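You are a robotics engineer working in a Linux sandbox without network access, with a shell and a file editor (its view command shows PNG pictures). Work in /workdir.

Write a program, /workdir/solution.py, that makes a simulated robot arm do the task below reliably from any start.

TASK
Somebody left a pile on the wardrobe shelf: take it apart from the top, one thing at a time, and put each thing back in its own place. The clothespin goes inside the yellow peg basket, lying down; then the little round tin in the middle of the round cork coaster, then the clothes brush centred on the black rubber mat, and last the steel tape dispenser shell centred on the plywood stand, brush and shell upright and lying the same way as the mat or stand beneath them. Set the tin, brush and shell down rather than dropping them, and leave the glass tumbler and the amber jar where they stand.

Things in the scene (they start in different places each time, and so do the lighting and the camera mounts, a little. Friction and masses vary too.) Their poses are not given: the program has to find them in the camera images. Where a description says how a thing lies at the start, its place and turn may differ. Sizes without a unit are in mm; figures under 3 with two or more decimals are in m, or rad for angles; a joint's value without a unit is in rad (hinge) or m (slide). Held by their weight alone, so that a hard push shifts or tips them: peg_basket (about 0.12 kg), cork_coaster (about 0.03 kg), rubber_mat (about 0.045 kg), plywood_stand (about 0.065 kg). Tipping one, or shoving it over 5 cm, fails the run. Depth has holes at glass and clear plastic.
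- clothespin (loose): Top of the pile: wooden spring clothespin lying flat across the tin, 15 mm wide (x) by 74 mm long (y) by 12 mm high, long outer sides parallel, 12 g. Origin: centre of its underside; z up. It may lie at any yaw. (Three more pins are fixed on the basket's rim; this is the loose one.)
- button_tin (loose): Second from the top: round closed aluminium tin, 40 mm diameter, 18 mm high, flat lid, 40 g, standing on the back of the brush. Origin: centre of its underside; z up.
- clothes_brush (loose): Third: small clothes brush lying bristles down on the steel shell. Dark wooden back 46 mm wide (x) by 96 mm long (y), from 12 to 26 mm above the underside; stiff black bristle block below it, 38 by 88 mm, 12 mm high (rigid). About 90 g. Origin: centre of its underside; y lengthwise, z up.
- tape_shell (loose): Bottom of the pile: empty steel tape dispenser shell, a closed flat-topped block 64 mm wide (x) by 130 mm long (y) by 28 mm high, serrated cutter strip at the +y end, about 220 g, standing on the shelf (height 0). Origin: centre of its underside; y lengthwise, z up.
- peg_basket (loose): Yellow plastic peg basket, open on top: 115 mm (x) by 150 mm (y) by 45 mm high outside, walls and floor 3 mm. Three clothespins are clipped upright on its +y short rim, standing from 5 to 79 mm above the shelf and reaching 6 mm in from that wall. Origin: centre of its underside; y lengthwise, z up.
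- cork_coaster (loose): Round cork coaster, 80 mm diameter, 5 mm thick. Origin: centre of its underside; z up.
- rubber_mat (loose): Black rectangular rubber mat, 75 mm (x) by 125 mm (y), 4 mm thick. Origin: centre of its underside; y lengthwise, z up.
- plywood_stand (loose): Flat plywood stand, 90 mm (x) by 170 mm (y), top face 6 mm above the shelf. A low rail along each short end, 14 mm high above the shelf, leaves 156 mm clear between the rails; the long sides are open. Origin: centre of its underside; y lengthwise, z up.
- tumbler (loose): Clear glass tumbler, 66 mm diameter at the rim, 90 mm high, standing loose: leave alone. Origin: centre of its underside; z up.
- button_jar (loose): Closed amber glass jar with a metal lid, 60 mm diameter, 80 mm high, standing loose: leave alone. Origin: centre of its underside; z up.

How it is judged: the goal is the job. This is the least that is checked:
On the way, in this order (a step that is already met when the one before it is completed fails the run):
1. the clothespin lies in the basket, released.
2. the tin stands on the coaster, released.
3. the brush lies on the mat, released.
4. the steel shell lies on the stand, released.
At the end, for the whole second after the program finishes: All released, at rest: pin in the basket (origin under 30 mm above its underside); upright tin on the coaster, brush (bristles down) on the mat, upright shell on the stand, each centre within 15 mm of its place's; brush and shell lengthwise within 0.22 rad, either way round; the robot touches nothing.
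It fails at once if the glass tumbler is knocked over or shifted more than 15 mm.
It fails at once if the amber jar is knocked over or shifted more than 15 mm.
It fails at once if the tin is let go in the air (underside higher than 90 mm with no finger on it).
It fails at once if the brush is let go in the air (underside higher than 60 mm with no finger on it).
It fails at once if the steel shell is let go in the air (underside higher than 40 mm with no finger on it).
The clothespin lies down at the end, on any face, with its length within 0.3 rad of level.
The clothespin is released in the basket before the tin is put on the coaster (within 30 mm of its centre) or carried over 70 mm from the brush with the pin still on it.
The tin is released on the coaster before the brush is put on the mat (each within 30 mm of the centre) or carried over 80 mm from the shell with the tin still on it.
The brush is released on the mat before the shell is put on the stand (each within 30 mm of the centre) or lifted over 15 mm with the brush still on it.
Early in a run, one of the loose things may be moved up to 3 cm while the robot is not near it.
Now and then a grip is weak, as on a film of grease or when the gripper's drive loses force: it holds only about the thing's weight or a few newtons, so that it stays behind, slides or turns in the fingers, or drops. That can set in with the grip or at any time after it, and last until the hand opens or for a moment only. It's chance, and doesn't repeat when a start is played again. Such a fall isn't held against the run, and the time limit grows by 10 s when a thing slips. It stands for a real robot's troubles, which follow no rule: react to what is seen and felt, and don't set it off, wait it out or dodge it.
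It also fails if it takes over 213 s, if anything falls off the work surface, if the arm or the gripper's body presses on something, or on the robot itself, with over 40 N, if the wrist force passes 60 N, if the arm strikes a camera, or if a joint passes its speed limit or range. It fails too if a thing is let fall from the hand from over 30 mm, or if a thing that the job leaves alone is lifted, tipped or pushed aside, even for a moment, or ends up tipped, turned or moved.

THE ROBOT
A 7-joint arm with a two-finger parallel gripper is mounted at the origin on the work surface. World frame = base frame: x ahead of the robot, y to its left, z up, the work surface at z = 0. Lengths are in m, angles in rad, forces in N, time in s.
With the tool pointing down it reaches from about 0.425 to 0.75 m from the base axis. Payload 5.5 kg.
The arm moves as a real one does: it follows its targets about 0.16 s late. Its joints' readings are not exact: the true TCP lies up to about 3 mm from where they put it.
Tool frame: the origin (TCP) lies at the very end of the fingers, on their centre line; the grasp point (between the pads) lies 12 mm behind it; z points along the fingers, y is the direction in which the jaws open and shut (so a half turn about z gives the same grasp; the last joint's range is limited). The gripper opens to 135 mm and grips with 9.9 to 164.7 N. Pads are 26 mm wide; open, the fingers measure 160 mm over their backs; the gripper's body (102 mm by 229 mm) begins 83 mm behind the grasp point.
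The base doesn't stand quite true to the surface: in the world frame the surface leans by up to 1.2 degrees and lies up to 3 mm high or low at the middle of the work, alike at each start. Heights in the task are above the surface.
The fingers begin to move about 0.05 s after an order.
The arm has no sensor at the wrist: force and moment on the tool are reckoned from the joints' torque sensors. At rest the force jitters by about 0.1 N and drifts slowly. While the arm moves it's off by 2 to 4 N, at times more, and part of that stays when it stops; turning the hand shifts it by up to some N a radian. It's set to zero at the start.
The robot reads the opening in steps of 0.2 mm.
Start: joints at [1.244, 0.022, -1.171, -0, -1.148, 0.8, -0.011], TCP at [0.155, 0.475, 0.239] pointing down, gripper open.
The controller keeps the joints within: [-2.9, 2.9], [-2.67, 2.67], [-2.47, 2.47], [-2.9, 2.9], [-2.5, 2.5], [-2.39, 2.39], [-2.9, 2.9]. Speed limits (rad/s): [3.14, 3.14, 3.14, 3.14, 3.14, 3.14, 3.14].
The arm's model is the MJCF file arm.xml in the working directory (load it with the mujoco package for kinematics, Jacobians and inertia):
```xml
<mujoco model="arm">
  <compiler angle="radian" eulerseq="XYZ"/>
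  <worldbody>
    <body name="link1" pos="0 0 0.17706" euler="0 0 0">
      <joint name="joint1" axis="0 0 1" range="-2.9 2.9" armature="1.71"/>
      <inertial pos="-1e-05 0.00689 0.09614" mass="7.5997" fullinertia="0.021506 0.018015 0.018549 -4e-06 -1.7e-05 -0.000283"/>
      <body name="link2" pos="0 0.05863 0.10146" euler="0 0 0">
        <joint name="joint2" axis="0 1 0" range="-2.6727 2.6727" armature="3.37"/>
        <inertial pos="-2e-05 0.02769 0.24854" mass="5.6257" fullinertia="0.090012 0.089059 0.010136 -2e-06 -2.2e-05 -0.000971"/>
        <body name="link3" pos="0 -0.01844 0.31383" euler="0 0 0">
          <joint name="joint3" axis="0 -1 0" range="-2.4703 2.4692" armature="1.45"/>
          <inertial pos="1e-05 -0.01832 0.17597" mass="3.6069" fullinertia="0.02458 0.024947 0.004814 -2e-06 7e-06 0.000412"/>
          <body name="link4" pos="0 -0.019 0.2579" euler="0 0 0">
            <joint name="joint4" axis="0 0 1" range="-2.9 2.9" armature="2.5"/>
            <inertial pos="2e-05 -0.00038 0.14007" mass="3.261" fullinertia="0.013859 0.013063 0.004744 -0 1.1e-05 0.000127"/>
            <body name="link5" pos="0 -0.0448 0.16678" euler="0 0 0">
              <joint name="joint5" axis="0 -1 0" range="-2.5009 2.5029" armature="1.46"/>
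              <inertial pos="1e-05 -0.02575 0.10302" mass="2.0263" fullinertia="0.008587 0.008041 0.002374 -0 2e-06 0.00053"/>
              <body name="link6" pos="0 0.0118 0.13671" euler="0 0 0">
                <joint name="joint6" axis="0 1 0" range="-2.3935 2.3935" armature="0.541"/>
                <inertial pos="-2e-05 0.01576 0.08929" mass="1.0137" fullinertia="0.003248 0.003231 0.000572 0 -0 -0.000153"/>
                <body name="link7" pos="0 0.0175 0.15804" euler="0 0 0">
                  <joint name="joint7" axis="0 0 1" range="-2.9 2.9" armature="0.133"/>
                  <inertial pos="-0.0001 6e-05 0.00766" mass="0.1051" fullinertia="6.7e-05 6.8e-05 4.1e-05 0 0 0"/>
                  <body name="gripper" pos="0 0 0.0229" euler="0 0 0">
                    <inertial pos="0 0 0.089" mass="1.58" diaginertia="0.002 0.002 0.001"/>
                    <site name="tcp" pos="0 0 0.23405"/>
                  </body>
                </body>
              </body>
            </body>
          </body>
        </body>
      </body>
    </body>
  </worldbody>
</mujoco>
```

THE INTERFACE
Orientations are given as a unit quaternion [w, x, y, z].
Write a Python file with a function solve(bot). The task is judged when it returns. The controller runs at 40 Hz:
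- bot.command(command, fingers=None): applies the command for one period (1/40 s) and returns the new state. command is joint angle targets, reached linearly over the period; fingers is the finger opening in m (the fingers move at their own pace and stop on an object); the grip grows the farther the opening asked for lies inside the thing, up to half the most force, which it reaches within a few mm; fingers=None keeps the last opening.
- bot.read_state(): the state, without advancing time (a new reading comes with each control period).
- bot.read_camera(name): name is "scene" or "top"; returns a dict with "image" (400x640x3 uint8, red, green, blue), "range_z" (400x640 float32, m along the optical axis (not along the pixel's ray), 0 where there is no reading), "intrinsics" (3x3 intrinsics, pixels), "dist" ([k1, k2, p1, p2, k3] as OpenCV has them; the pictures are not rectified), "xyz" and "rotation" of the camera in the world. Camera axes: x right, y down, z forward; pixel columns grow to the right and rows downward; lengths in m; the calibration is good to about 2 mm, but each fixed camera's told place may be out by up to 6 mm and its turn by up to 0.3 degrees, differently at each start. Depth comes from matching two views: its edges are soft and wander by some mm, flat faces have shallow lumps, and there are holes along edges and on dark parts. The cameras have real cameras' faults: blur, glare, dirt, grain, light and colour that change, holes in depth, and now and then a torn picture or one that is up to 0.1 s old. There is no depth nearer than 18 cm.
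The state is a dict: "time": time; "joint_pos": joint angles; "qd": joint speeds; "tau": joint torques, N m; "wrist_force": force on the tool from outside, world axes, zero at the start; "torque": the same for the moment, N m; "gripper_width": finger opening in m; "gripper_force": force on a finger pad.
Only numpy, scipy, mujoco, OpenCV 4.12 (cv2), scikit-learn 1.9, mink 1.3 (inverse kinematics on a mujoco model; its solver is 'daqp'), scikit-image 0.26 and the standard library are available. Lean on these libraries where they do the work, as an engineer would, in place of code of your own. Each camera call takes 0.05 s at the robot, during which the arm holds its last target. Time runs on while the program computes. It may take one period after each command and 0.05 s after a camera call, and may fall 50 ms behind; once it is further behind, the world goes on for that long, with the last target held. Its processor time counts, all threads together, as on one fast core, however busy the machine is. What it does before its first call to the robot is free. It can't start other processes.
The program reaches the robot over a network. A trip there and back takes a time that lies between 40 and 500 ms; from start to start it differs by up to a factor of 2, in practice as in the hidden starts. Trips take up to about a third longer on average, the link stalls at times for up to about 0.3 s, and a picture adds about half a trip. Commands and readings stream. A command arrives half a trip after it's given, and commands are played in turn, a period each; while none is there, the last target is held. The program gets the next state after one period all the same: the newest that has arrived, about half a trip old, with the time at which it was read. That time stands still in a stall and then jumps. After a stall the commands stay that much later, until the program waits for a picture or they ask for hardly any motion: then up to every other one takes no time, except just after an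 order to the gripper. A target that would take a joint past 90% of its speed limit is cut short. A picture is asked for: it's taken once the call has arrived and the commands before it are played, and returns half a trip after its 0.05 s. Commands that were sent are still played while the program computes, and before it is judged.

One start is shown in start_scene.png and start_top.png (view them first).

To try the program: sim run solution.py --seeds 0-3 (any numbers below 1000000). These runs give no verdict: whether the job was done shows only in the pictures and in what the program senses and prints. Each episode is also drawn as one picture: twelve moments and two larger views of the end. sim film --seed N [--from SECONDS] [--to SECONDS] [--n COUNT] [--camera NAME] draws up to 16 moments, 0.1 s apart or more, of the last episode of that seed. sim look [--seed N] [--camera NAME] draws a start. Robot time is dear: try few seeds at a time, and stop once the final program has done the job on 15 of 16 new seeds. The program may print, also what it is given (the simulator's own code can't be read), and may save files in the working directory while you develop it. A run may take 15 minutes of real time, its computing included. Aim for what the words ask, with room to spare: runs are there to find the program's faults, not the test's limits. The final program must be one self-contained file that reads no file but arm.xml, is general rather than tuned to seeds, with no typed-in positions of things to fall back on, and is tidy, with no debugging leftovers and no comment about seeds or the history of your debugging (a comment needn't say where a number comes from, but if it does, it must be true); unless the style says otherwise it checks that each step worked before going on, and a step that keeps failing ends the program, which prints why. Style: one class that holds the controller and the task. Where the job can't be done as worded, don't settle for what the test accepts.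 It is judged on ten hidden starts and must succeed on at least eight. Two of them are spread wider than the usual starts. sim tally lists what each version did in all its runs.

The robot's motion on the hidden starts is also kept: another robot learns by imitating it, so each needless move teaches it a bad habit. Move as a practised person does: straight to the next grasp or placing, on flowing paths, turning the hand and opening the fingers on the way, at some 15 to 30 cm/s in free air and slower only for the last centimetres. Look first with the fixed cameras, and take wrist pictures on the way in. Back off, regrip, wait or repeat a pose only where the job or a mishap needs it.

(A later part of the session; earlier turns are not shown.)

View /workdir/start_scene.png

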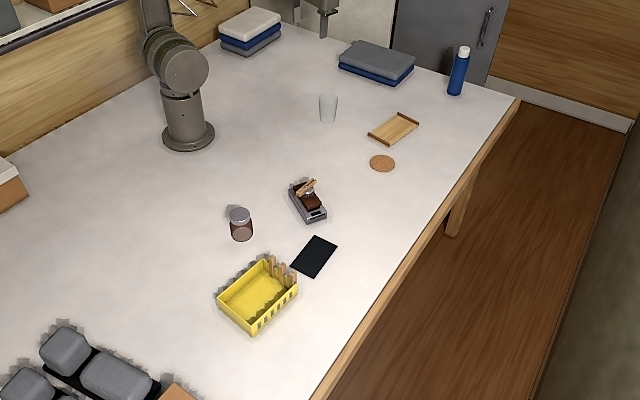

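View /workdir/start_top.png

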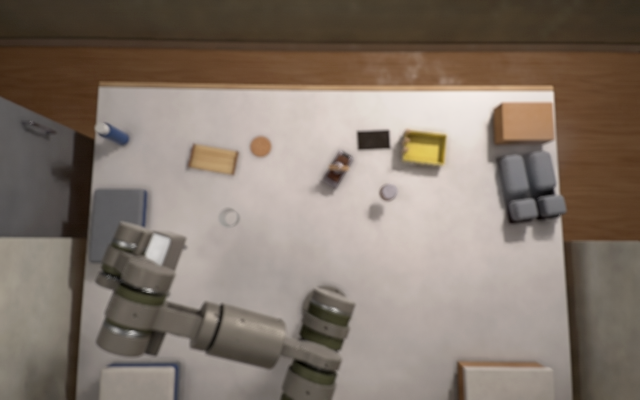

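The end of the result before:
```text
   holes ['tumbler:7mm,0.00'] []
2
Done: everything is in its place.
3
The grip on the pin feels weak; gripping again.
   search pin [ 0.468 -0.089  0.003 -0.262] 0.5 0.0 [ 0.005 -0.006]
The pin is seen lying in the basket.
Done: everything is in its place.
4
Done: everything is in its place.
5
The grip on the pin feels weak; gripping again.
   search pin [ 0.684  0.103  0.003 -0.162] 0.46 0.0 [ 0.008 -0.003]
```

```bash
cd /workdir; cat solution.py | sed -n '1,60p;150,620p' | head -c 29000
```

```bash
cd /workdir; cat part_motion.py part_task.py | head -c 29900; wc solution.py; awk 'length>120' solution.py | wc -l
```

```text
"""Take the pile on the shelf apart and put each thing in its own place.

All poses are in the shelf frame (z = height above the shelf) and are arrays
[x, y, z, yaw]. A thing's z is that of its underside, its yaw that of its short
(x) axis. The hand's yaw is the direction of the jaws, so a hand and a thing of
the same yaw make a grasp across the thing's width.
"""
from types import SimpleNamespace

import cv2
import mink
import mujoco
import numpy as np
from scipy.optimize import least_squares
from scipy.spatial.transform import Rotation

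DT = 1 / 40

# The shelf in the frame of the arm's joint readings, measured by touching it.
SHELF_ORIGIN = np.array([0.0, 0.0, 0.0050])
SHELF_TURN = Rotation.from_rotvec([-0.0106, 0.0028, 0.0]).as_matrix()


def prism(width, length, z0, z1, radius=0.0, x=0.0, y=0.0):
    """An upright prism on a rounded rectangle; sizes in mm, result in m."""
    return np.array([width / 2, length / 2, radius, z0, z1, x, y]) / 1000


# The first prism of a shape is its main part.
SHAPES = {
    "pin": [prism(15, 74, 0, 12)],
    "tin": [prism(40, 40, 0, 18, 20)],
    "brush": [prism(46, 96, 12, 26), prism(38, 88, 0, 12)],
    "shell": [prism(64, 130, 0, 28)],
    "basket": [prism(115, 150, 0, 45), prism(85, 15, 45, 79, y=73.5)],
    "coaster": [prism(80, 80, 0, 5, 40)],
    "mat": [prism(75, 125, 0, 4)],
    "stand": [prism(90, 170, 0, 6), prism(90, 7, 6, 14, y=81.5), prism(90, 7, 6, 14, y=-81.5)],
    "tumbler": [prism(66, 66, 0, 90, 33)],
    "jar": [prism(60, 60, 0, 80, 30)],
}
BASKET_SHELL = [prism(115, 150, 0, 3), prism(3, 150, 0, 45, x=56), prism(3, 150, 0, 45, x=-56),
                prism(115, 3, 0, 45, y=73.5), prism(115, 3, 0, 45, y=-73.5), prism(85, 15, 5, 79, y=73.5)]
PILE = ("pin", "tin", "brush", "shell")
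PLACE = {"pin": "basket", "tin": "coaster", "brush": "mat", "shell": "stand"}
FLOOR = {"basket": 0.003, "coaster": 0.005, "mat": 0.004, "stand": 0.006}
FRAGILE = ("tumbler", "jar")
HAND_BODY = prism(229, 70, 111, 233, 15)
FINGER_WIDTH, FINGER_THICKNESS = 0.026, 0.0125

TIP_HEIGHT = {"pin": 0.0025, "tin": 0.0035, "brush": 0.007, "shell": 0.008}  # fingertips above the underside
FIRM_SQUEEZE = 0.0012  # opening asked for inside the thing: about 50 N, for carrying
LIGHT_SQUEEZE = 0.00035  # about 15 N: a thing that meets its place early slides up between the pads
WEAK_FORCE = 8.0  # below the gripper's least force: the grip has not taken
PIN_DROP = 0.010  # keeps the fingertips above a pin that has slipped out into the basket
SPEED = 0.30
TURN_SPEED = 1.6
TRIES = 5



def all_yaws(shape, count=18):
    return np.zeros(1) if is_round(shape) else np.arange(count) * np.pi / count - np.pi / 2


def ease(seconds):
    """Progress from 0 to 1, one value per period, with smooth starting and stopping."""
    count = max(2, round(seconds / DT))
    t = (np.arange(count) + 0.5) * DT
    rise = ramp(np.minimum(t, t[::-1]), 0, min(0.55, count * DT / 2))
    speed = rise * rise * (3 - 2 * rise)
    return np.cumsum(speed) / speed.sum()


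def delayed(progress, start, count):
    """`progress` begun after `start` periods and held at its end, over `count` periods."""
    return np.r_[np.zeros(start), progress, np.ones(count)][:count]


class PileJob:
    """The arm's controller, the use of its cameras, and the task."""

    def __init__(self, bot):
        cv2.setNumThreads(1)
        self.bot = bot
        model = mujoco.MjModel.from_xml_path("arm.xml")
        self.planned, self.measured = mink.Configuration(model), mink.Configuration(model)
        self.reach_task = mink.FrameTask("tcp", "site", 1.0, 1.0)
        self.posture_task = mink.PostureTask(model, [0, 0.005, 0.005, 0.3, 0.005, 0.005, 0])
        self.limits = [mink.ConfigurationLimit(model)]

        self.cameras, self.ties, self.sightings = {}, [], []
        self.correction = np.zeros(12)
        self.poses = {}
        self.piled = set(PILE)  # still where the pile stood
        self.fresh = set()      # seen since the hand last touched the pile
        self.placed = set()     # released on their places
        self.checked = set()    # seen to lie right on their places
        self.missing = {}       # things to search for, with where they were last known
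        self.unseen = dict.fromkeys(FRAGILE, 1)  # looks since each was last in sight
        self.propped = False    # the thing last searched for does not lie flat
        self.load = None

        self.state = bot.read_state()
        self.planned.update(self.state["joint_pos"])
        self.posture_task.set_target(self.state["joint_pos"])
        self.target = self.hand_seen = self.hand_pose()
        self.target[3] = self.reachable_yaw(self.target, self.target[3] % (2 * np.pi) - 2 * np.pi)
        self.opening = self.opening_seen = self.state["gripper_width"]

    # ------------------------------------------------------------------ cameras

    def add_camera(self, name, frame):
        columns, rows = np.meshgrid(*(np.arange(n, dtype=np.float32) for n in frame["range_z"].shape[::-1]))
        flat = cv2.undistortPoints(np.dstack([columns, rows]).reshape(-1, 1, 2), frame["intrinsics"], frame["dist"])
        told_turn = SHELF_TURN.T @ Rotation.from_quat(frame["rotation"], scalar_first=True).as_matrix()
        told_place = (frame["xyz"] - SHELF_ORIGIN) @ SHELF_TURN
        rays = np.dstack([flat.reshape(*rows.shape, 2), np.ones_like(rows)])
        rays = cv2.transform(rays, told_turn)
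        # Where each pixel's ray meets the shelf, to pick out the working part of it.
        x, y = (told_place[k] - told_place[2] * rays[..., k] / np.minimum(rays[..., 2], -1e-3) for k in (0, 1))
        self.cameras[name] = SimpleNamespace(
            matrix=np.array(frame["intrinsics"]), dist=np.array(frame["dist"]),
            told_turn=told_turn, told_place=told_place, turn=told_turn, place=told_place,
            drop=rays[..., 2], shelf_x=x.astype(np.float32), shelf_y=y.astype(np.float32),
            working=(np.abs(np.hypot(x, y) - 0.5) < 0.28) & (x > 0.15) & (np.abs(y) < 0.58), lean=None)

    @staticmethod
    def project(camera, points):
        local = (points - camera.place) @ camera.turn
        flat = local[..., :2] / local[..., 2:]
        r2 = flat[..., :1] ** 2 + flat[..., 1:] ** 2
        k1, k2, p1, p2, k3 = camera.dist
        flat = flat * (1 + r2 * (k1 + r2 * (k2 + r2 * k3)) + 2 * (flat @ [[p2], [p1]])) + r2 * [p2, p1]
        return flat * np.diag(camera.matrix)[:2] + camera.matrix[:2, 2]

    @staticmethod
    def unproject(camera, pixel, z):
        flat = cv2.undistortPoints(np.reshape(pixel, (1, 1, 2)), camera.matrix, camera.dist).ravel()
        ray = camera.turn @ np.r_[flat, 1]
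        return (camera.place + ray * (z - camera.place[2]) / ray[2])[:2]

    def make_view(self, name, frame):
        """Turn a picture into heights above the shelf and colours relative to the shelf's."""
        if name not in self.cameras:
            self.add_camera(name, frame)
        camera = self.cameras[name]
        depth = frame["range_z"]
        depth = np.where(depth > 0, depth, cv2.medianBlur(depth, 3))
        height = depth * camera.drop + np.float32(camera.told_place[2])

        some = np.s_[::4, ::4]
        bare = (camera.working & (depth > 0) & (np.abs(height) < 0.03))[some]
        terms = np.c_[camera.shelf_x[some][bare], camera.shelf_y[some][bare], np.ones(bare.sum())]
        levels = height[some][bare]
        near = np.ones(len(levels), bool)
        for tolerance in (0.012, 0.007, 0.006, 0.006):
            lean = np.linalg.lstsq(terms[near], levels[near], rcond=None)[0]
            near = np.abs(terms @ lean - levels) < tolerance
        if camera.lean is None:
            camera.lean = lean
        a, b, c = lean.astype(np.float32)
        height -= a * camera.shelf_x + b * camera.shelf_y + c
        height[depth == 0] = np.nan

        # The shelf is the brightest and commonest surface: a wide median gives its colour.
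        small = cv2.resize(frame["image"], None, fx=0.25, fy=0.25, interpolation=cv2.INTER_AREA)
        usual = np.median(small[bare], axis=0)
        small[~(np.abs(height[some]) < 0.012)] = usual
        shelf = cv2.resize(cv2.medianBlur(small, 27), depth.shape[::-1]).astype(np.float32)
        colour = cv2.GaussianBlur(frame["image"].astype(np.float32), (0, 0), 0.6) / np.maximum(shelf, 20)
        arm = cv2.dilate((height > 0.125).astype(np.float32), np.ones((7, 7)))
        return SimpleNamespace(camera=camera, height=height, colour=colour, arm=arm,
                               hole=(depth == 0).astype(np.float32), explained=None)

    def solids(self, without=()):
        """Every known prism with its pose, the hand's included."""
        found = [(part, pose) for name, pose in self.poses.items() if name not in without
                 for part in SHAPES[name]]
        if any(name in PILE and name in self.poses and self.in_basket(self.poses[name]) for name in without):
            found = [(part, pose) for part, pose in found if part is not SHAPES["basket"][0]]
        if "hand" not in without:
            found += [(part, self.hand_seen) for part in [HAND_BODY] + fingers(self.opening_seen)]
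        return found

    def in_basket(self, pose):
        return "basket" in self.poses and gap(pose[:2], SHAPES["basket"][0], self.poses["basket"]) < -0.006

    def hidden(self, view, points, solids):
        """Which points lie behind one of the solids as seen from the view's camera."""
        slope = (view.camera.place[:2] - points[:, :2]) / (view.camera.place[2] - points[:, 2:])
        centre = points[:, :2].mean(0)
        spread = np.linalg.norm(points[:, :2] - centre, axis=1).max()
        steepest = np.linalg.norm(slope, axis=1).max()
        behind = np.zeros(len(points), bool)
        for part, pose in solids:
            low, high = pose[2] + part[3] + 0.001, pose[2] + part[4] - 0.001
            if np.linalg.norm(pose[:2] - centre) > spread + np.hypot(*(part[:2] + abs(part[5:7]))) + high * steepest:
                continue
            rise = np.linspace(low, high, 2 + int((high - low) / 0.008))[:, None] - points[:, 2]
            through = gap(points[:, :2] + rise[..., None] * slope, part, pose) < -0.001
            behind |= (through & (rise > 0)).any(0)
        return behind

    def cover(self, view, solids):
        """A mask of the picture's pixels that show one of the solids."""
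        mask = np.zeros_like(view.arm)
        for part, pose in solids:
            rim = turn(outline(part, 1.0), pose[3]) + pose[:2]
            corners = np.vstack([at_height(rim, pose[2] + z) for z in part[3:5]])
            pixels = np.round(self.project(view.camera, corners)).astype(np.int32)
            cv2.fillConvexPoly(mask, cv2.convexHull(pixels), 1.0)
        return cv2.dilate(mask, np.ones((3, 3)))

    # ------------------------------------------------------------ finding things

    def solid_map(self, views, grid, top, thickness, above=0.015, walls=False):
        """Evidence from 0 to 1 that the cells lie on a face at height `top`."""
        searching = views[0].explained is not None
        total, weight = 0.0025 if searching else 0.005, 0.01
        for view in views:
            # Seen obliquely, the upper part of the near wall counts too; sampling lower re-centres it.
            pixels = self.project(view.camera, at_height(grid, top - 0.22 * thickness * walls))
            height = sample(view.height, pixels, np.nan)
            solid = ramp(height, top - 0.75 * thickness, top - 0.15 * thickness)
            seen = height < top + above
            if searching:
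                seen &= (solid < 0.3) | (sample(view.explained, pixels) < 0.5)
            total = total + np.where(seen, solid, 0)
            weight = weight + seen
        return total / weight

    def colour_map(self, views, grid, z, feature, solids=(), below=0.125):
        """Evidence (0 to 1, 0.4 if unseen) from a colour feature on the plane at height `z`."""
        total, weight = 0.004, 0.01
        for view in views:
            pixels = self.project(view.camera, at_height(grid, z))
            height = sample(view.height, pixels, np.nan)
            seen = (sample(np.maximum(view.arm, self.cover(view, solids)), pixels, 1.0) < 0.5) & ~(height > below)
            total = total + seen * np.where(height < -0.02, 0, feature(sample(view.colour, pixels)))
            weight = weight + seen
        return total / weight

    @staticmethod
    def warm(colour):
        return ramp(colour[..., 0] - colour[..., 2], 0.06, 0.26)

    @staticmethod
    def yellow(colour):
        return ramp(2 * colour[..., 1] - colour[..., 0] - colour[..., 2], 0.03, 0.25)

    @staticmethod
    def dark(colour):
        return ramp(colour.max(-1), 0.75, 0.4)

    @staticmethod
    def pale_wood(colour):
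        return ramp(colour[..., 0] - colour[..., 2], 0.04, 0.2) * ramp(colour[..., 0], 0.3, 0.65)

    @classmethod
    def pin_wood(cls, colour):
        return cls.pale_wood(colour) * (1 - cls.yellow(colour))

    def scores(self, name, views, grid, z, yaws):
        """How well a thing with its underside at `z` fits at each yaw and cell of the grid."""
        cell = grid[1, 0, 0] - grid[0, 0, 0]
        part = SHAPES[name][0]
        top = z + part[4]
        if name in ("coaster", "mat", "stand"):
            others = self.solids(without=(name,))
            evidence = self.colour_map(views, grid, top, self.dark if name == "mat" else self.warm, others, 0.025)
            for other in ("basket", "stand", "shell", "jar"):
                if other != name and other in self.poses and other not in self.placed:
                    evidence[gap(grid, SHAPES[other][0], self.poses[other]) < 0.003] = 0
            return fit_scores(evidence, cell, part, yaws)
        if name == "basket":
            colour = fit_scores(self.colour_map(views, grid, 0.035, self.yellow), cell, part, yaws)
            hollow = prism(100, 135, 0, 45)
            rim = fit_scores(self.solid_map(views, grid, 0.04, 0.04, 0.05), cell, hollow, yaws, 0.012)
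            return 0.8 * colour - 0.5 * rim
        if name == "jar":
            lid = fit_scores(self.solid_map(views, grid, top, 0.04), cell, part, yaws)
            return 0.7 * lid + 0.4 * self.glass_scores(views[0], grid, 0.055)
        if name == "tumbler":
            rims = [fit_scores(sample(view.hole, self.project(view.camera, at_height(grid, top / 2))),
                               cell, prism(74, 74, 0, 1, 37), yaws) for view in views[1:]]
            return self.glass_scores(views[0], grid, top)[None] + 0.5 * sum(rims)
        covered = any(other in self.piled for other in PILE[:PILE.index(name)])
        if name != "pin":
            evidence = self.solid_map(views, grid, top, part[4], 0.04 if covered else 0.015, walls=True)
        elif z > 0.06:
            plain = [marked(view, None) for view in views]
            evidence = self.solid_map(plain, grid, top, 0.035) * self.colour_map(views, grid, top, self.pale_wood)
        else:
            alike = [(SHAPES[other][0], self.poses[other]) for other in ("stand", "coaster", "jar")]
            alike += [(part, self.poses["stand"]) for part in SHAPES["stand"][1:]]
            alike += [(BASKET_SHELL[-1], self.poses["basket"])]
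            colour = self.colour_map(views, grid, top - 0.003, self.pin_wood, alike, top + 0.02)
            evidence = 0.6 * colour + 0.6 * self.solid_map(views, grid, top, 0.012, 0.02)
        return fit_scores(evidence, cell, part, yaws, 0.008)

    def glass_scores(self, view, grid, top):
        """Glass leaves a hole in depth: how well the holes match a glass on each cell."""
        hole = cv2.blur(view.hole, (5, 5))
        foot, head = (self.project(view.camera, at_height(grid, z)) for z in (0.0, top))
        toward = view.camera.place[:2] - grid
        toward /= np.linalg.norm(toward, axis=-1, keepdims=True)
        near, side = (self.project(view.camera, at_height(grid + 0.03 * way, 0.0)) - foot
                      for way in (toward, turn(toward, np.pi / 2)))
        middle = (foot + head) / 2
        inside = [foot + 0.6 * near, head - 0.8 * near, middle + 0.7 * side, middle - 0.7 * side]
        outside = [foot + 1.3 * near, head - 1.6 * near, middle + 1.4 * side, middle - 1.4 * side]
        return np.mean([sample(hole, a) - sample(hole, b) for a, b in zip(inside, outside)], axis=0)

    def find_near(self, name, views, guess, reach, swing, known=False):
        """Search around a guess, then settle on the pictures' edges. Returns pose and score.

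        A `known` guess is an earlier measurement, which stands unless another pose fits better."""
        shape = SHAPES[name]
        cell = 0.002 if name in ("pin", "tin") else 0.003
        grid = grid_around(guess, reach + np.hypot(*shape[0][:2]) + 0.012, cell)
        yaws = guess[3] + (np.zeros(1) if is_round(shape) else np.linspace(-swing, swing, 2 * round(swing / 0.1) + 1))
        scores = self.scores(name, views, grid, guess[2], yaws)
        away = np.linalg.norm(grid - guess[:2], axis=-1)
        doubt = 0.03 * away / reach + (0.2 * (away > 0.005) if known and name in FRAGILE else 0)
        pose, score = best_of(np.where(away <= reach, scores - doubt, -1), grid, yaws, guess[2])
        if name in FRAGILE:
            return guess if known and np.linalg.norm(pose - guess) < 0.006 else pose, score
        solids = self.solids(without=(name,))
        pose, strength = self.snap(shape, pose, views, solids)
        if known and (name in FLOOR or np.linalg.norm(pose[:2] - guess[:2]) < 0.016):
            kept, kept_strength = self.snap(shape, guess, views, solids, 0.003, 0.06)
            if kept_strength > 0.96 * strength:
                pose = kept
        return pose, score

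    def edges(self, shape, pose, view, solids):
        """The shape's visible edges as short segments (start, end)."""
        starts, ends = [], []
        for part in shape:
            rim = turn(outline(part, 0.012), pose[3]) + pose[:2]
            following = np.roll(rim, -1, 0)
            outward = turn(following - rim, -np.pi / 2)
            facing = np.sum(outward * (view.camera.place[:2] - rim), -1) > 0
            low, high = pose[2] + part[3:5]
            starts += [at_height(rim, high), at_height(rim[facing], low)]
            ends += [at_height(following, high), at_height(following[facing], low)]
            flanks = rim[facing != np.roll(facing, 1)]
            levels = np.linspace(low, high, 1 + max(1, round((high - low) / 0.014)))
            starts += [at_height(flanks, z) for z in levels[:-1]]
            ends += [at_height(flanks, z) for z in levels[1:]]
        starts, ends = np.vstack(starts), np.vstack(ends)
        shown = ~self.hidden(view, (starts + ends) / 2, solids + [(part, pose) for part in shape])
        return starts[shown], ends[shown]

    def edge_responses(self, view, starts, ends, offsets):
        """Contrast across each segment when shifted sideways by `offsets` pixels."""
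        a, b = self.project(view.camera, starts), self.project(view.camera, ends)
        length = np.linalg.norm(b - a, axis=1)
        normal = turn(b - a, np.pi / 2) / np.maximum(length, 1e-6)[:, None]
        across = np.r_[offsets[:3] - 0.75, offsets, offsets[-3:] + 0.75][None, :, None] * normal[:, None]
        profile = np.mean([sample(view.colour, (a + share * (b - a))[:, None] + across)
                           for share in (0.17, 0.5, 0.83)], axis=0)
        profile = np.sqrt(np.maximum(profile, 0) + 0.03)
        contrast = np.linalg.norm(profile[:, 6:] - profile[:, :-6], axis=-1)
        return np.sqrt(contrast + 0.01), normal, length

    def snap(self, shape, pose, views, solids, reach=0.008, swing=0.16):
        """Move a shape to where its edges best match the pictures'. Returns pose and mean contrast."""
        offsets = np.arange(-7, 7.01, 0.25)
        start, strength = pose, 0.0
        for span, angle in ((reach, swing), (0.0016, 0.024)):
            steps = np.linspace(-1, 1, 13 if span == reach else 9)
            turns = [0.0] if is_round(shape) else steps * angle
            moves = np.stack(np.meshgrid(steps * span, steps * span, [0.0], turns), -1).reshape(-1, 4)
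            total, weight = np.zeros(len(moves)), 0.0
            for view in views:
                starts, ends = self.edges(shape, pose, view, solids)
                middle = (starts + ends) / 2
                if len(middle) < 3:
                    continue
                pixels = self.project(view.camera, middle)
                response, normal, length = self.edge_responses(view, starts, ends, offsets)
                length = length * (sample(view.arm, pixels[:, None], 1.0)[:, 0] < 0.5)
                nudges = ([1, 0, 0], [0, 1, 0], [0, 0, 1], at_height(turn(middle[:, :2] - pose[:2], np.pi / 2), 0))
                rates = [np.sum((self.project(view.camera, middle + 1e-4 * np.array(n)) - pixels) * normal, 1) / 1e-4
                         for n in nudges]
                columns = (np.array(rates).T @ moves.T - offsets[0]) / 0.25
                rows = np.broadcast_to(np.arange(len(middle))[:, None], columns.shape)
                total += length @ sample(response, np.dstack([columns, rows]), 0.1)
                weight += length.sum()
            if weight < 8:
                break
            strayed = np.sum(((pose + moves - start)[:, :2] / reach) ** 2, 1)
            best = np.argmax(total / weight - 0.01 * strayed)
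            pose, strength = pose + moves[best], total[best] / weight
        return pose, strength

    def survey(self, views):
        """Find everything on the shelf from both cameras. Returns how well each thing fitted."""
        cell = 0.006
        grid = np.stack(np.meshgrid(np.arange(0.1, 0.88, cell), np.arange(-0.7, 0.7, cell), indexing="ij"), -1)
        bulky = cv2.morphologyEx((self.solid_map(views, grid, 0.04, 0.04, 0.3) > 0.6).astype(np.uint8),
                                 cv2.MORPH_OPEN, np.ones((19, 19)))
        free = (np.abs(np.linalg.norm(grid, axis=-1) - 0.57) < 0.24) & (cv2.dilate(bulky, np.ones((9, 9))) == 0)
        self.poses = {}
        for name in ("jar", "basket", "shell", "tumbler", "stand", "coaster", "mat"):
            yaws = all_yaws(SHAPES[name], 12)
            scores = self.scores(name, views, grid, 0.0, yaws)
            if name == "shell":
                scores = scores + self.scores("brush", views, grid, height_of(SHAPES["shell"]), yaws)
            scores = np.where(free, scores, -1)
            self.poses[name] = (self.pick_tumbler(views, grid, scores) if name == "tumbler"
                                else best_of(scores, grid, yaws, 0.0)[0])
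            free &= gap(grid, SHAPES[name][0], self.poses[name]) > 0.02
        self.face_basket(views)

        self.ties, fits = [], {}
        for name in PLACE.values():
            z = SHAPES[name][0][4]
            poses, scores = zip(*(self.find_near(name, [view], self.poses[name], 0.018, 0.1) for view in views))
            fits[name] = max(scores)
            self.poses[name] = poses[0 if scores[0] > 0.25 else np.argmax(scores)]
            if min(scores) > 0.25 and min(self.visible(name, view) for view in views) > 0.5:
                pixels = [self.project(view.camera, np.r_[pose[:2], z]) for view, pose in zip(views, poses)]
                self.ties.append((z, pixels))
        self.calibrate()

        for name in FRAGILE:
            self.poses[name], fits[name] = self.find_near(name, views, self.poses[name], 0.015, 0)
        fits["pin"] = self.find_pile(views, self.poses["shell"], 0.03)
        for name in PLACE.values():
            self.poses[name], _ = self.snap(SHAPES[name], self.poses[name], views, self.solids((name,)), 0.004, 0.04)
        return fits

    def sight_hand(self, view):
        """Note where the hand shows in the scene picture; it ties that camera to the arm."""
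        shape = [HAND_BODY] + fingers(self.opening_seen)
        centre = self.hand_seen[:3] + [0, 0, 0.12]
        starts, ends = self.edges(shape, self.hand_seen, view, self.solids(("hand",)))
        offsets = np.arange(-10, 10.01, 0.25)
        response, normal, length = self.edge_responses(view, starts, ends, offsets)
        length = length * (self.project(view.camera, starts).min(1) > 12)  # the picture's border is no edge
        shifts = grid_around((0, 0), 7, 0.25).reshape(-1, 2)
        columns = (normal @ shifts.T - offsets[0]) / 0.25
        rows = np.broadcast_to(np.arange(len(normal))[:, None], columns.shape)
        score = length @ sample(response, np.dstack([columns, rows]), 0.1) / max(length.sum(), 100)
        best = np.argmax(score)
        if score[best] > 0.3:
            self.sightings.append((centre, self.project(view.camera, centre) + shifts[best]))
            self.calibrate()

    def calibrate(self):
        """Correct both cameras' told poses so that they agree with each other, the shelf and the hand."""
        cameras = [self.cameras["scene"], self.cameras["top"]]
        scene = cameras[0]
        marks = {name: (pose[2] + SHAPES[name][0][4]) for name, pose in self.poses.items()}
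        pixels = {name: self.project(scene, np.r_[self.poses[name][:2], z]) for name, z in marks.items()}
        spots = np.array([[0.3, 0.0], [0.7, 0.45], [0.7, -0.45]])

        def misfit(values):
            errors = []
            for camera, value in zip(cameras, values.reshape(2, 6)):
                tilt = Rotation.from_rotvec(0.0025 * value[:3]).as_matrix()
                camera.turn, camera.place = tilt @ camera.told_turn, camera.told_place + 0.0035 * value[3:]
                shelf = np.c_[spots, spots @ camera.lean[:2] + camera.lean[2]]
                level = ((shelf - camera.told_place) @ tilt.T + camera.place)[:, 2]
                errors += [(level - level.mean()) / 0.0015, [level.mean() / 0.004]]
            for z, seen in self.ties:
                apart = np.subtract(*(self.unproject(camera, pixel, z) for camera, pixel in zip(cameras, seen)))
                errors.append(apart / 0.0012)
            errors += [(self.project(scene, point) - pixel) / 0.5 for point, pixel in self.sightings]
            errors = np.concatenate(errors)
            return np.r_[values, errors / (1 + errors ** 2 / 6) ** 0.25]

        result = least_squares(misfit, self.correction, ftol=1e-3, max_nfev=12)
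        self.correction = result.x
        misfit(result.x)  # leaves the cameras at the solution
        for name, z in marks.items():
            self.poses[name][:2] = self.unproject(scene, pixels[name], z)

    def pick_tumbler(self, views, grid, scores):
        """Glare makes holes in depth too: of the likeliest holes, take the one that shows a rim."""
        rim = [prism(66, 66, 89, 90, 33)]
        options = []
        for _ in range(4):
            pose, score = best_of(scores, grid, [0.0], 0.0)
            contrast = self.snap(rim, pose, views[:1], [], 0.012)[1]
            options.append((score + 0.2 * ramp(contrast, 0.11, 0.16), pose))
            scores = np.where(np.linalg.norm(grid - pose[:2], axis=-1) < 0.07, -1, scores)
        return max(options, key=lambda option: option[0])[1]

    def face_basket(self, views):
        """Turn the basket's pose so that its +y rim is the one with the fixed pins."""
        pose = self.poses["basket"]
        row = np.c_[np.linspace(-0.04, 0.04, 17), np.full(17, 0.074)]
        rims = np.array([turn(row, pose[3] + extra) + pose[:2] for extra in (0, np.pi)])
        pose[3] += np.pi * np.argmax(self.solid_map(views, rims, 0.07, 0.05).mean(1))

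    def find_pile(self, views, near, reach):
        """Find the four things of the untouched pile around a rough pose."""
        for name in PILE:
            self.poses.pop(name, None)
        brush, _ = self.find_near("brush", views, np.r_[near[:2], height_of(SHAPES["shell"]), near[3]], reach, 0.4)
        lid = brush + [0, 0, height_of(SHAPES["brush"]) + height_of(SHAPES["tin"]), 0]
        self.poses["pin"], score = self.find_near("pin", views, lid, 0.04, np.pi / 2)
        self.poses["tin"] = self.poses["pin"] - [0, 0, height_of(SHAPES["tin"]), 0]
        self.poses["brush"], _ = self.find_near("brush", views, brush, 0.012, 0.2)
        self.poses["shell"], _ = self.find_near("shell", views, brush * [1, 1, 0, 1], 0.03, 0.5)
        self.poses["tin"], _ = self.snap(SHAPES["tin"], self.poses["tin"], views, self.solids(("tin",)))
        return score

    def support(self, points):
        """The height of whatever is known to lie under each point."""
        level = np.zeros(points.shape[:-1])
        for _, part, pose in self.obstacles():
            level = np.maximum(level, np.where(gap(points, part, pose) < 0, pose[2] + part[4], 0))
        return level

    def explain(self, view):
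        """A copy of the view with the pixels marked whose heights the known things account for."""
        camera = view.camera
        rows, columns = np.nonzero((view.height > 0.008) & (view.height < 0.125))
        z = view.height[rows, columns]
        flat =
```

```text
    # ------------------------------------------------------------------- motion

    def hand_pose(self):
        """The hand's pose by the latest joint readings."""
        self.measured.update(self.state["joint_pos"])
        frame = self.measured.get_transform_frame_to_world("tcp", "site").as_matrix()
        jaws = -frame[:3, 1] @ SHELF_TURN
        return np.r_[(frame[:3, 3] - SHELF_ORIGIN) @ SHELF_TURN, np.arctan2(jaws[1], jaws[0])]

    def step(self, pose):
        """Command one period with the hand at `pose`, square to the shelf."""
        c, s = np.cos(pose[3]), np.sin(pose[3])
        axes = SHELF_TURN @ np.array([[s, -c, 0], [-c, -s, 0], [0, 0, -1]])
        self.reach_task.set_target(mink.SE3.from_rotation_and_translation(
            mink.SO3.from_matrix(axes), SHELF_ORIGIN + SHELF_TURN @ pose[:3]))
        for _ in range(2):
            change = mink.solve_ik(self.planned, [self.reach_task, self.posture_task], 1.0, "daqp", 1e-3,
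                                   limits=self.limits)
            self.planned.integrate_inplace(change, 1.0)
        self.target = np.array(pose)
        self.state = self.bot.command(self.planned.q.copy(), self.opening)

    def hold(self, seconds):
        for _ in range(round(seconds / DT)):
            self.step(self.target)

    @staticmethod
    def reachable_yaw(pose, near):
        """Of the yaws half turns apart, the one closest to `near` that the last joint allows."""
        yaws = near + half_turn_wrap(pose[3] - near) + np.pi * np.arange(-2, 3)
        wrist = np.arctan2(pose[1], pose[0]) - yaws - np.pi / 2
        return yaws[np.argmin(np.abs(yaws - near) + 10 * (np.abs(wrist) > 2.65))]

    def obstacles(self):
        """Name, prism and pose of every known part that is not in the hand."""
        return [(name, part, pose) for name, pose in self.poses.items() if not (self.load and name == self.load.name)
                for part in (BASKET_SHELL if name == "basket" else SHAPES[name])]

    def route(self, goal):
        """The track over the shelf: straight, or bowed so that a load passes beside other things."""
        start, line = self.target[:2], goal[:2] - self.target[:2]
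        u = np.linspace(0, 1, 60)[:, None]
        bows = np.linspace(-0.6, 0.6, 13) * min(1, 0.4 / max(np.linalg.norm(line), 1e-6))
        first, second = (b.reshape(-1, 1, 1) for b in np.meshgrid(bows, bows))
        tracks = start + u * line + 3 * u * (1 - u) * (first * (1 - u) + second * u) * turn(line, np.pi / 2)
        strides = np.linalg.norm(np.diff(tracks, axis=1), axis=-1)
        radius = np.linalg.norm(tracks, axis=-1)
        outside = np.maximum(0.34 - radius, radius - max(0.74, radius[0, 0], radius[0, -1]))
        beside = np.abs(tracks[..., 1]) - max(0.5, abs(start[1]), abs(goal[1]))
        cost = 1 + 200 * np.maximum(np.maximum(outside, beside), 0)
        if self.load:
            size = np.hypot(*SHAPES[self.load.name][0][:2])
            for name, pose in self.poses.items():
                if name in (self.load.name, PLACE[self.load.name]) or name in self.piled:
                    continue
                risk = 2.5 if name in FRAGILE else 1.5 if name == "basket" else 0.7 if name in PILE else 0.1
                cost += risk * ramp(gap(tracks, SHAPES[name][0], pose), size + 0.035, size + 0.005)
        best = np.argmin(np.sum(strides * cost[:, 1:], 1) + 0.01 * np.abs(first - second).ravel())
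        return tracks[best], np.r_[0, np.cumsum(strides[best])]

    def lowest_safe(self, places, yaws, opening):
        """For each hand place and yaw, the least height at which fingers and load clear everything."""
        carried = [(np.vstack([outline(part, 0.026) for part in fingers(opening)]), 0.010)]
        if self.load:
            # A load must clear things even after sliding to the ends of the pads.
            clearance = max(0.010, self.load.depth - 0.002) + self.load.droop
            carried.append((outline(SHAPES[self.load.name][0], 0.02) + self.load.offset, self.load.hang + clearance))
        ground = 0.005 + 0.006 * ramp(np.linalg.norm(places - places[-1], axis=1), 0.05, 0.1)
        least = np.zeros(len(places))
        for rim, headroom in carried:
            points = places[:, None] + turn(rim[None], yaws[:, None])
            least = np.maximum(least, ground + headroom)
            for name, part, pose in self.obstacles():
                aside, top = 0.012, pose[2] + part[4]
                if name in FRAGILE:
                    aside, top = 0.022 if self.unseen[name] < 2 else 0.045, top + 0.01
                elif name == "basket" and "pin" not in self.placed:
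                    aside = 0.03  # it may have been shifted since it was last seen
                close = gap(points, part, pose).min(1) < aside
                least[close] = np.maximum(least[close], top + headroom)
        return least

    def plan(self, goal, opening, gentle):
        """One flowing move: rise, travel, glide down and a slow last stretch, overlapped as far as is safe.

        Returns the poses, one per period, and the period at which the travel begins."""
        start = self.target
        track, along = self.route(goal)
        length, swing = along[-1], goal[3] - start[3]
        travel = ease(0.55 + max(length / SPEED, abs(swing) / TURN_SPEED))
        places = np.c_[np.interp(travel * length, along, track[:, 0]), np.interp(travel * length, along, track[:, 1])]
        yaws = start[3] + swing * travel
        least = np.max([self.lowest_safe(places, yaws, width) for width in (self.opening, opening)], axis=0)
        if self.load:
            # Straight up at first, so that a thing that stays behind is not dragged off its seat.
            near_start = travel * length < 0.01
            least[near_start] = np.maximum(least[near_start], start[2] + self.load.depth + 0.002)
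        sweep = length + 0.06 * abs(swing)
        least[np.minimum(travel, 1 - travel) * sweep < 0.002] = 0
        if not least.any():
            progress = ease(0.4 + abs(goal[2] - start[2]) / (0.1 if gentle else 0.25))
            return start + progress[:, None] * (goal - start), len(progress) - 1

        approach = max(goal[2] + 0.010 * gentle, least[least > 0][-1] + 0.001)
        cruise = max(start[2], least.max() + 0.003, approach)
        count = len(travel) + 240

        def clear(heights, begin):
            return np.all(heights[begin:begin + len(travel)] >= least - 1e-4)

        heights = start[2] + (cruise - start[2]) * delayed(ease(0.4 + (cruise - start[2]) / 0.22), 0, count)
        begin = next(n for n in range(count) if clear(heights, n))
        end = begin + len(travel)
        first = begin + 4
        for drop, seconds, stretch in ((cruise - approach, 0.4 + (cruise - approach) / 0.22, True),
                                       (approach - goal[2], 0.3 + 2.8 * np.sqrt(approach - goal[2]), False)):
            if drop < 1e-4:
                continue
            for n in range(first, count, 2):
                progress = ease(max(seconds, (end - n) * DT - 0.2) if stretch else seconds)
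                lowered = heights - drop * delayed(progress, n, count)
                if clear(lowered, begin) and (stretch or n + 0.65 * len(progress) >= end - 4):
                    break
            heights, first, end = lowered, n + len(progress) // 2, max(end, n + len(progress))
        end = max(end, np.flatnonzero(np.abs(heights - goal[2]) > 1e-5).max(initial=0) + 2)
        index = np.clip(np.arange(end) - begin, 0, len(travel) - 1)
        return np.c_[places[index], heights[:end], yaws[index]], begin

    def move(self, goal, opening=None, gentle=True):
        """Move the hand to `goal`, setting the fingers on the way. Returns "there", "lost" or "blocked"."""
        goal = np.r_[goal[:3], self.reachable_yaw(goal, self.target[3])]
        poses, begin = self.plan(goal, self.opening if opening is None else opening, gentle)
        forces = []
        for n, pose in enumerate(poses):
            landing = self.load is not None and len(poses) - n < 30
            if landing and self.state["gripper_force"] > 0.1:
                self.opening = self.state["gripper_width"] - LIGHT_SQUEEZE
            elif opening is not None and n >= begin:
                self.opening = opening
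            self.step(pose)
            if self.load and not self.holding():
                self.load.lost_at = self.hand_pose()
                self.brake(poses[n:])
                return "lost"
            forces.append(self.state["wrist_force"][2])
            if len(forces) > 20 and forces[-1] - np.median(forces[-40:]) > (30 if landing else 15):
                self.back_off()
                return "blocked"
        return "there"

    def brake(self, poses):
        """Come to rest along the path, without going any lower."""
        for index in np.minimum(np.cumsum(np.linspace(1, 0, 12)), len(poses) - 1):
            pose = np.array([np.interp(index, np.arange(len(poses)), column) for column in poses.T])
            pose[2] = max(pose[2], self.target[2])
            self.step(pose)

    def back_off(self):
        """Take the pressure off whatever the hand has come down on."""
        start = self.target
        rise = max(self.hand_pose()[2] - start[2], 0.0)
        for progress in ease(0.1 + rise / 0.25):
            self.step(start + [0, 0, rise * progress, 0])

    def holding(self):
        """Whether the load is still between the pads: empty fingers close to the opening asked for."""
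        load = self.load
        if self.state["time"] > load.felt_at:
            load.felt_at = self.state["time"]
            empty = self.state["gripper_width"] < self.opening + 0.0003 and self.state["gripper_force"] < 0.1
            load.doubt = load.doubt + 1 if empty else 0
        return load.doubt < 2

    # ----------------------------------------------------------------- watching

    def take_view(self, camera):
        frame = self.bot.read_camera(camera)
        self.state = self.bot.read_state()
        self.hand_seen, self.opening_seen = self.hand_pose(), self.state["gripper_width"]
        return self.make_view(camera, frame)

    def visible(self, name, view):
        """The share of a thing's top outline that the arm and the other things leave in sight."""
        part, pose = SHAPES[name][0], self.poses[name]
        rim = at_height(turn(outline(part, 0.015), pose[3]) + pose[:2], pose[2] + part[4])
        clear = sample(view.arm, self.project(view.camera, rim)[:, None], 1.0)[:, 0] < 0.5
        return np.mean(clear & ~self.hidden(view, rim, self.solids((name,))))

    def look(self, wanted=(), both=False):
        """A scene picture, and one from the top as well if the arm hides something wanted."""
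        views = [self.take_view("scene")]
        if len(self.sightings) < 4:
            self.sight_hand(views[0])
        if both or any(self.visible(name, views[0]) < 0.6 for name in wanted):
            views.append(self.take_view("top"))
        for name in FRAGILE:
            self.unseen[name] = 0 if self.track(name, views) else self.unseen[name] + 1
        return views

    def track(self, name, views, reach=0.04):
        """Update a thing's pose if it is in sight. Returns whether it was seen."""
        shares = [self.visible(name, view) for view in views]
        if max(shares) < 0.5 or (name in FRAGILE and shares[0] < 0.8):
            return False
        pose, score = self.find_near(name, views, self.poses[name], reach, 0.4, known=True)
        if score < (0.6 if name in FRAGILE else 0.12 if name == "pin" else 0.25):
            return False
        self.poses[name] = pose
        return True

    def track_places(self, views):
        for name, place in PLACE.items():
            if name == "pin" or name not in self.placed:
                self.track(place, views)

    def lies_right(self, name, tolerance=0.009):
        """Whether a thing's known pose is that which the job asks for."""
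        pose, place = self.poses[name], self.poses[PLACE[name]]
        if name == "pin":
            return self.in_basket(pose) and pose[2] < 0.015
        error = pose - place
        askew = 0.0 if name == "tin" else abs(half_turn_wrap(error[3]))
        print(f"The {name} lies {1000 * np.hypot(*error[:2]):.0f} mm and {askew:.2f} rad off the {PLACE[name]}'s middle.")
        return np.hypot(*error[:2]) < tolerance and askew < 14 * tolerance and error[2] < 0.009

    def check_pin(self, views):
        """See whether the pin lies down in the basket. A pin that the walls hide counts as lying."""
        if max(self.visible("basket", view) for view in views) < 0.5:
            return
        released = self.poses.pop("pin")
        pose, score, _ = self.search("pin", views, released, 0.07)
        seen = score > 0.35
        self.poses["pin"] = pose if seen else released
        if self.lies_right("pin"):
            print("The pin is seen lying in the basket." if seen else "The pin was released in the basket.")
            self.checked.add("pin")
        else:
            print("The pin does not lie down in the basket.")
            self.placed.discard("pin")
            self.missing["pin"] = self.poses.pop("pin")

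    def check_placing(self, name, views):
        """See whether a released thing lies right on its place; if not, it is to be done again."""
        if name == "pin":
            return self.check_pin(views)
        if max(self.visible(name, view) for view in views) < 0.6:
            return
        found = self.track(name, views, 0.025)
        if found:
            self.track(PLACE[name], views)
        if found and self.lies_right(name, 0.013 if name in self.checked else 0.009):
            self.checked.add(name)
            return
        print(f"The {name} has to be put on the {PLACE[name]} again.")
        self.placed.discard(name)
        self.checked.discard(name)
        if found:
            self.fresh.add(name)
        else:
            self.missing[name] = self.poses.pop(name)

    def clear_of(self, name, hand):
        """The hand's pose raised just enough for the scene camera to see a thing beneath it."""
        pose = self.poses[name]
        top = pose[2] + height_of(SHAPES[name])
        rim = at_height(turn(outline(SHAPES[name][0], 0.015), pose[3]) + pose[:2], top)
        for rise in np.arange(0.05, 0.16, 0.015):
            hand = np.r_[hand[:2], top + rise, hand[3]]
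            if not self.hidden(SimpleNamespace(camera=self.cameras["scene"]), rim + [0, 0, 0.015], [(HAND_BODY, hand)]).any():
                break
        return hand

    def look_from_above(self, name):
        """Stop above a thing on the way in and look again. Returns whether it was seen."""
        hand, opening = self.choose_grasp(name)
        self.move(self.clear_of(name, hand), opening, gentle=False)
        self.hold(0.2)
        views = self.look()
        before = self.poses[name]
        if not self.track(name, views):
            return False
        if name in self.piled and np.linalg.norm((self.poses[name] - before)[:2]) > 0.012:
            for lower in PILE[PILE.index(name) + 1:]:
                self.poses[lower][:2] += (self.poses[name] - before)[:2]
        return True

    def recover(self, name):
        """Lift the hand out of the way and find a thing that is not where it was thought to be."""
        near = self.missing.pop(name)
        self.move(np.r_[self.target[:2], max(self.target[2], 0.16), self.target[3]], gentle=False)
        for attempt, (reach, least_score) in enumerate([(0.25, 0.4), (0.3, 0.3), (0.6, 0.22)]):
            if attempt:
                # Towards the robot's left, where the arm hides the thing from neither camera.
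                bearing = min(np.arctan2(near[1], near[0]) + 0.6 * attempt, 1.3)
                self.move(np.r_[turn(np.array([0.42, 0.0]), bearing), 0.2, self.target[3] + 0.6], gentle=False)
            self.hold(0.25)
            views = self.look(both=True)
            self.track_places(views)
            pose, score, propped = self.search(name, views, near, reach)
            if score > least_score * (0.7 if name == "pin" else 1):
                break
        else:
            raise RuntimeError(f"the {name} cannot be found")
        if name == "tin" and propped > 0.014:
            raise RuntimeError("the tin has come to rest on its edge")
        self.poses[name], self.propped = pose, propped > 0
        self.fresh.add(name)
        if not propped and self.lies_right(name):
            self.placed.add(name)
            self.piled.discard(name)

    # --------------------------------------------------------------------- task

    def finger_room(self, hand, opening, without):
        """The least gap between the fingers at a pose and anything that stands higher than their tips."""
        rim = turn(np.vstack([outline(part, 0.009) for part in fingers(opening)]), hand[3]) + hand[:2]
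        return min([gap(rim, part, pose).min() for name, part, pose in self.obstacles()
                    if name != without and pose[2] + part[4] > hand[2] - 0.0015], default=1.0)

    def grasp_options(self, name):
        """Hand poses and openings for a thing with their costs, the plainest first."""
        pose, part = self.poses[name], SHAPES[name][0]
        if name == "tin":
            ways = [(self.target[3] + change, 0.0) for change in np.array([0, 1, -1, 2, -2, 3, -3, 4, -4, 5, -5, 6]) * np.pi / 12]
        else:
            ways = [(pose[3], share * part[1]) for share in (0, 0.25, -0.25, 0.5, -0.5, 0.75, -0.75)]
        for lift in np.array([0, 0.2, 0.4, 0.6]) * (part[4] - TIP_HEIGHT[name]):
            for spare in (0.013, 0.009, 0.005):
                for yaw, slide in ways:
                    hand = np.r_[pose[:2] + turn(np.array([0, slide]), yaw), pose[2] + TIP_HEIGHT[name] + lift, yaw]
                    hand[3] = self.reachable_yaw(hand, self.target[3])
                    yield 80 * lift + 25 * abs(slide) + 60 * (0.013 - spare), hand, 2 * (part[0] + spare)

    def choose_grasp(self, name):
        """The hand's pose and opening for taking a thing: across its middle, clear of its neighbours."""
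        best = (np.inf,)
        for cost, hand, opening in self.grasp_options(name):
            if cost < best[0]:
                cost += 400 * max(0.006 - self.finger_room(hand, opening, name), 0)
                if cost < best[0]:
                    best = cost, hand, opening
        if self.finger_room(*best[1:], name) < 0:
            raise RuntimeError(f"there is no room for the fingers around the {name}")
        return best[1:]

    def choose_release(self, name):
        """The hand's pose that sets the load on the middle of its place."""
        place = self.poses[PLACE[name]]
        z = FLOOR[PLACE[name]] + self.load.hang + (PIN_DROP if name == "pin" else 0)
        if name == "tin":
            hands = [np.r_[place[:2], z, self.target[3] + change] for change in np.linspace(-1.5, 1.5, 13)]
            return min(hands, key=lambda hand: 100 * max(0.015 - self.finger_room(hand, 0.052, name), 0)
                       + 0.1 * abs(self.reachable_yaw(hand, self.target[3]) - self.target[3]))
        centre = place[:2] + turn(np.array([0, -0.003 if name == "pin" else 0]), place[3])
        yaw = self.reachable_yaw(place, self.target[3])
        return np.r_[centre - turn(self.load.offset, yaw), z, yaw]

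    def feel_grip(self, width):
        """Wait for the fingers to stop on something about `width` wide. Returns whether they did."""
        for _ in range(30):
            self.step(self.target)
            if self.opening + 0.0005 < self.state["gripper_width"] < width + 0.002 and self.state["gripper_force"] > 0:
                return True
        return False

    def grip(self, name):
        """Close on a thing, using the moment to look at its place and at the last thing put away.

        Returns whether it is held."""
        width = 2 * SHAPES[name][0][0]
        closed = (height_of(SHAPES[name]) if name == "pin" else width) - 0.002  # a fallen pin may lie on its side
        self.opening = closed
        self.hold(0.3)
        unchecked = [other for other in PILE if other in self.placed - self.checked]
        views = self.look([PLACE[name]] + [other for other in unchecked if other != "pin"])
        self.track(PLACE[name], views)
        for other in unchecked:
            self.check_placing(other, views)
        if not self.feel_grip(width):
            return False
        if self.state["gripper_force"] < WEAK_FORCE:
            print(f"The grip on the {name} feels weak; gripping again.")
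            self.opening = width + 0.008
            for _ in range(40):
                self.step(self.target)
                if self.state["gripper_width"] > width + 0.002:
                    break
            self.opening = closed
            if not self.feel_grip(width):
                return False
            self.hold(0.1)
        self.opening = self.state["gripper_width"] - FIRM_SQUEEZE
        hand = self.hand_pose()
        offset = turn(self.poses[name][:2] - hand[:2], -hand[3]) * [0, name != "tin"]
        hang = hand[2] - self.poses[name][2]
        self.load = SimpleNamespace(
            name=name,
            offset=offset,                         # of its centre, in the hand's frame
            hang=hang,                             # how far it reaches below the fingertips
            depth=height_of(SHAPES[name]) - hang,  # how much of its height is between the pads
            droop=0.02 if self.propped else 0.0,   # allowance for a thing taken up aslant
            doubt=0, felt_at=0.0, lost_at=None)
        return True

    def let_go(self):
        self.load, self.propped = None, False
        self.opening = max(self.opening, self.state["gripper_width"]) + 0.012
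        self.hold(0.2)

    def give_up_try(self, name, near, why):
        print(f"The {name} {why}; looking for it again.")
        self.let_go()
        self.poses.pop(name)
        self.missing[name] = near

    def put_away(self, name):
        """One try at taking a thing to its place."""
        if name not in self.fresh and not self.look_from_above(name):
            return self.give_up_try(name, self.poses[name], "is not where it was")
        hand, opening = self.choose_grasp(name)
        self.fresh.clear()
        if self.move(hand, opening) != "there":
            return self.give_up_try(name, hand, "could not be reached")
        self.hold(0.1)
        if not self.grip(name):
            return self.give_up_try(name, hand, "is not between the fingers")
        if self.next_thing() != name:
            return self.let_go()

        hand = self.choose_release(name)
        outcome = self.move(hand)
        if outcome == "lost":
            return self.give_up_try(name, self.load.lost_at, "slipped out of the fingers")
        if outcome == "blocked":
            return self.give_up_try(name, self.target, "came down on something too early")
        self.hold(0.2)
        self.poses[name] = np.r_[hand[:2] + turn(self.load.offset, hand[3]), FLOOR[PLACE[name]], hand[3]]
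        self.let_go()
        self.piled.discard(name)
        self.placed.add(name)
        following = self.next_thing()
        if following in self.poses:
            views = self.look([following])
            if self.track(following, views):
                self.fresh.add(following)
            self.track_places(views)

    def finish(self, last):
        """Lift the hand away and check the things on their places."""
        self.move(self.clear_of(last, self.target), gentle=False)
        self.hold(0.2)
        views = self.look([name for name in PILE[1:] if name not in self.checked and name != last])
        for name in PILE[1:]:
            self.check_placing(name, views)

    def next_thing(self):
        return next((name for name in PILE if name not in self.placed), None)

    def run(self):
        for _ in range(3):
            fits = self.survey([self.take_view("scene"), self.take_view("top")])
            unclear = [name for name, fit in fits.items() if fit < (0.1 if name == "pin" else 0.25)]
            if not unclear:
                break
        else:
            raise RuntimeError("not found on the shelf: " + ", ".join(unclear))
        tries = dict.fromkeys(PILE, 0)
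        while name := self.next_thing():
            if name in self.missing:
                self.recover(name)
            else:
                tries[name] += 1
                if tries[name] > TRIES:
                    raise RuntimeError(f"the {name} is still not in its place after {TRIES} tries")
                self.put_away(name)
            if not self.next_thing():
                self.finish(name)
        print("Done: everything is in its place.")


def solve(bot):
    try:
        PileJob(bot).run()
    except RuntimeError as reason:
        print("Stopped:", reason)
 1143  7021 59971 solution.py
3
```

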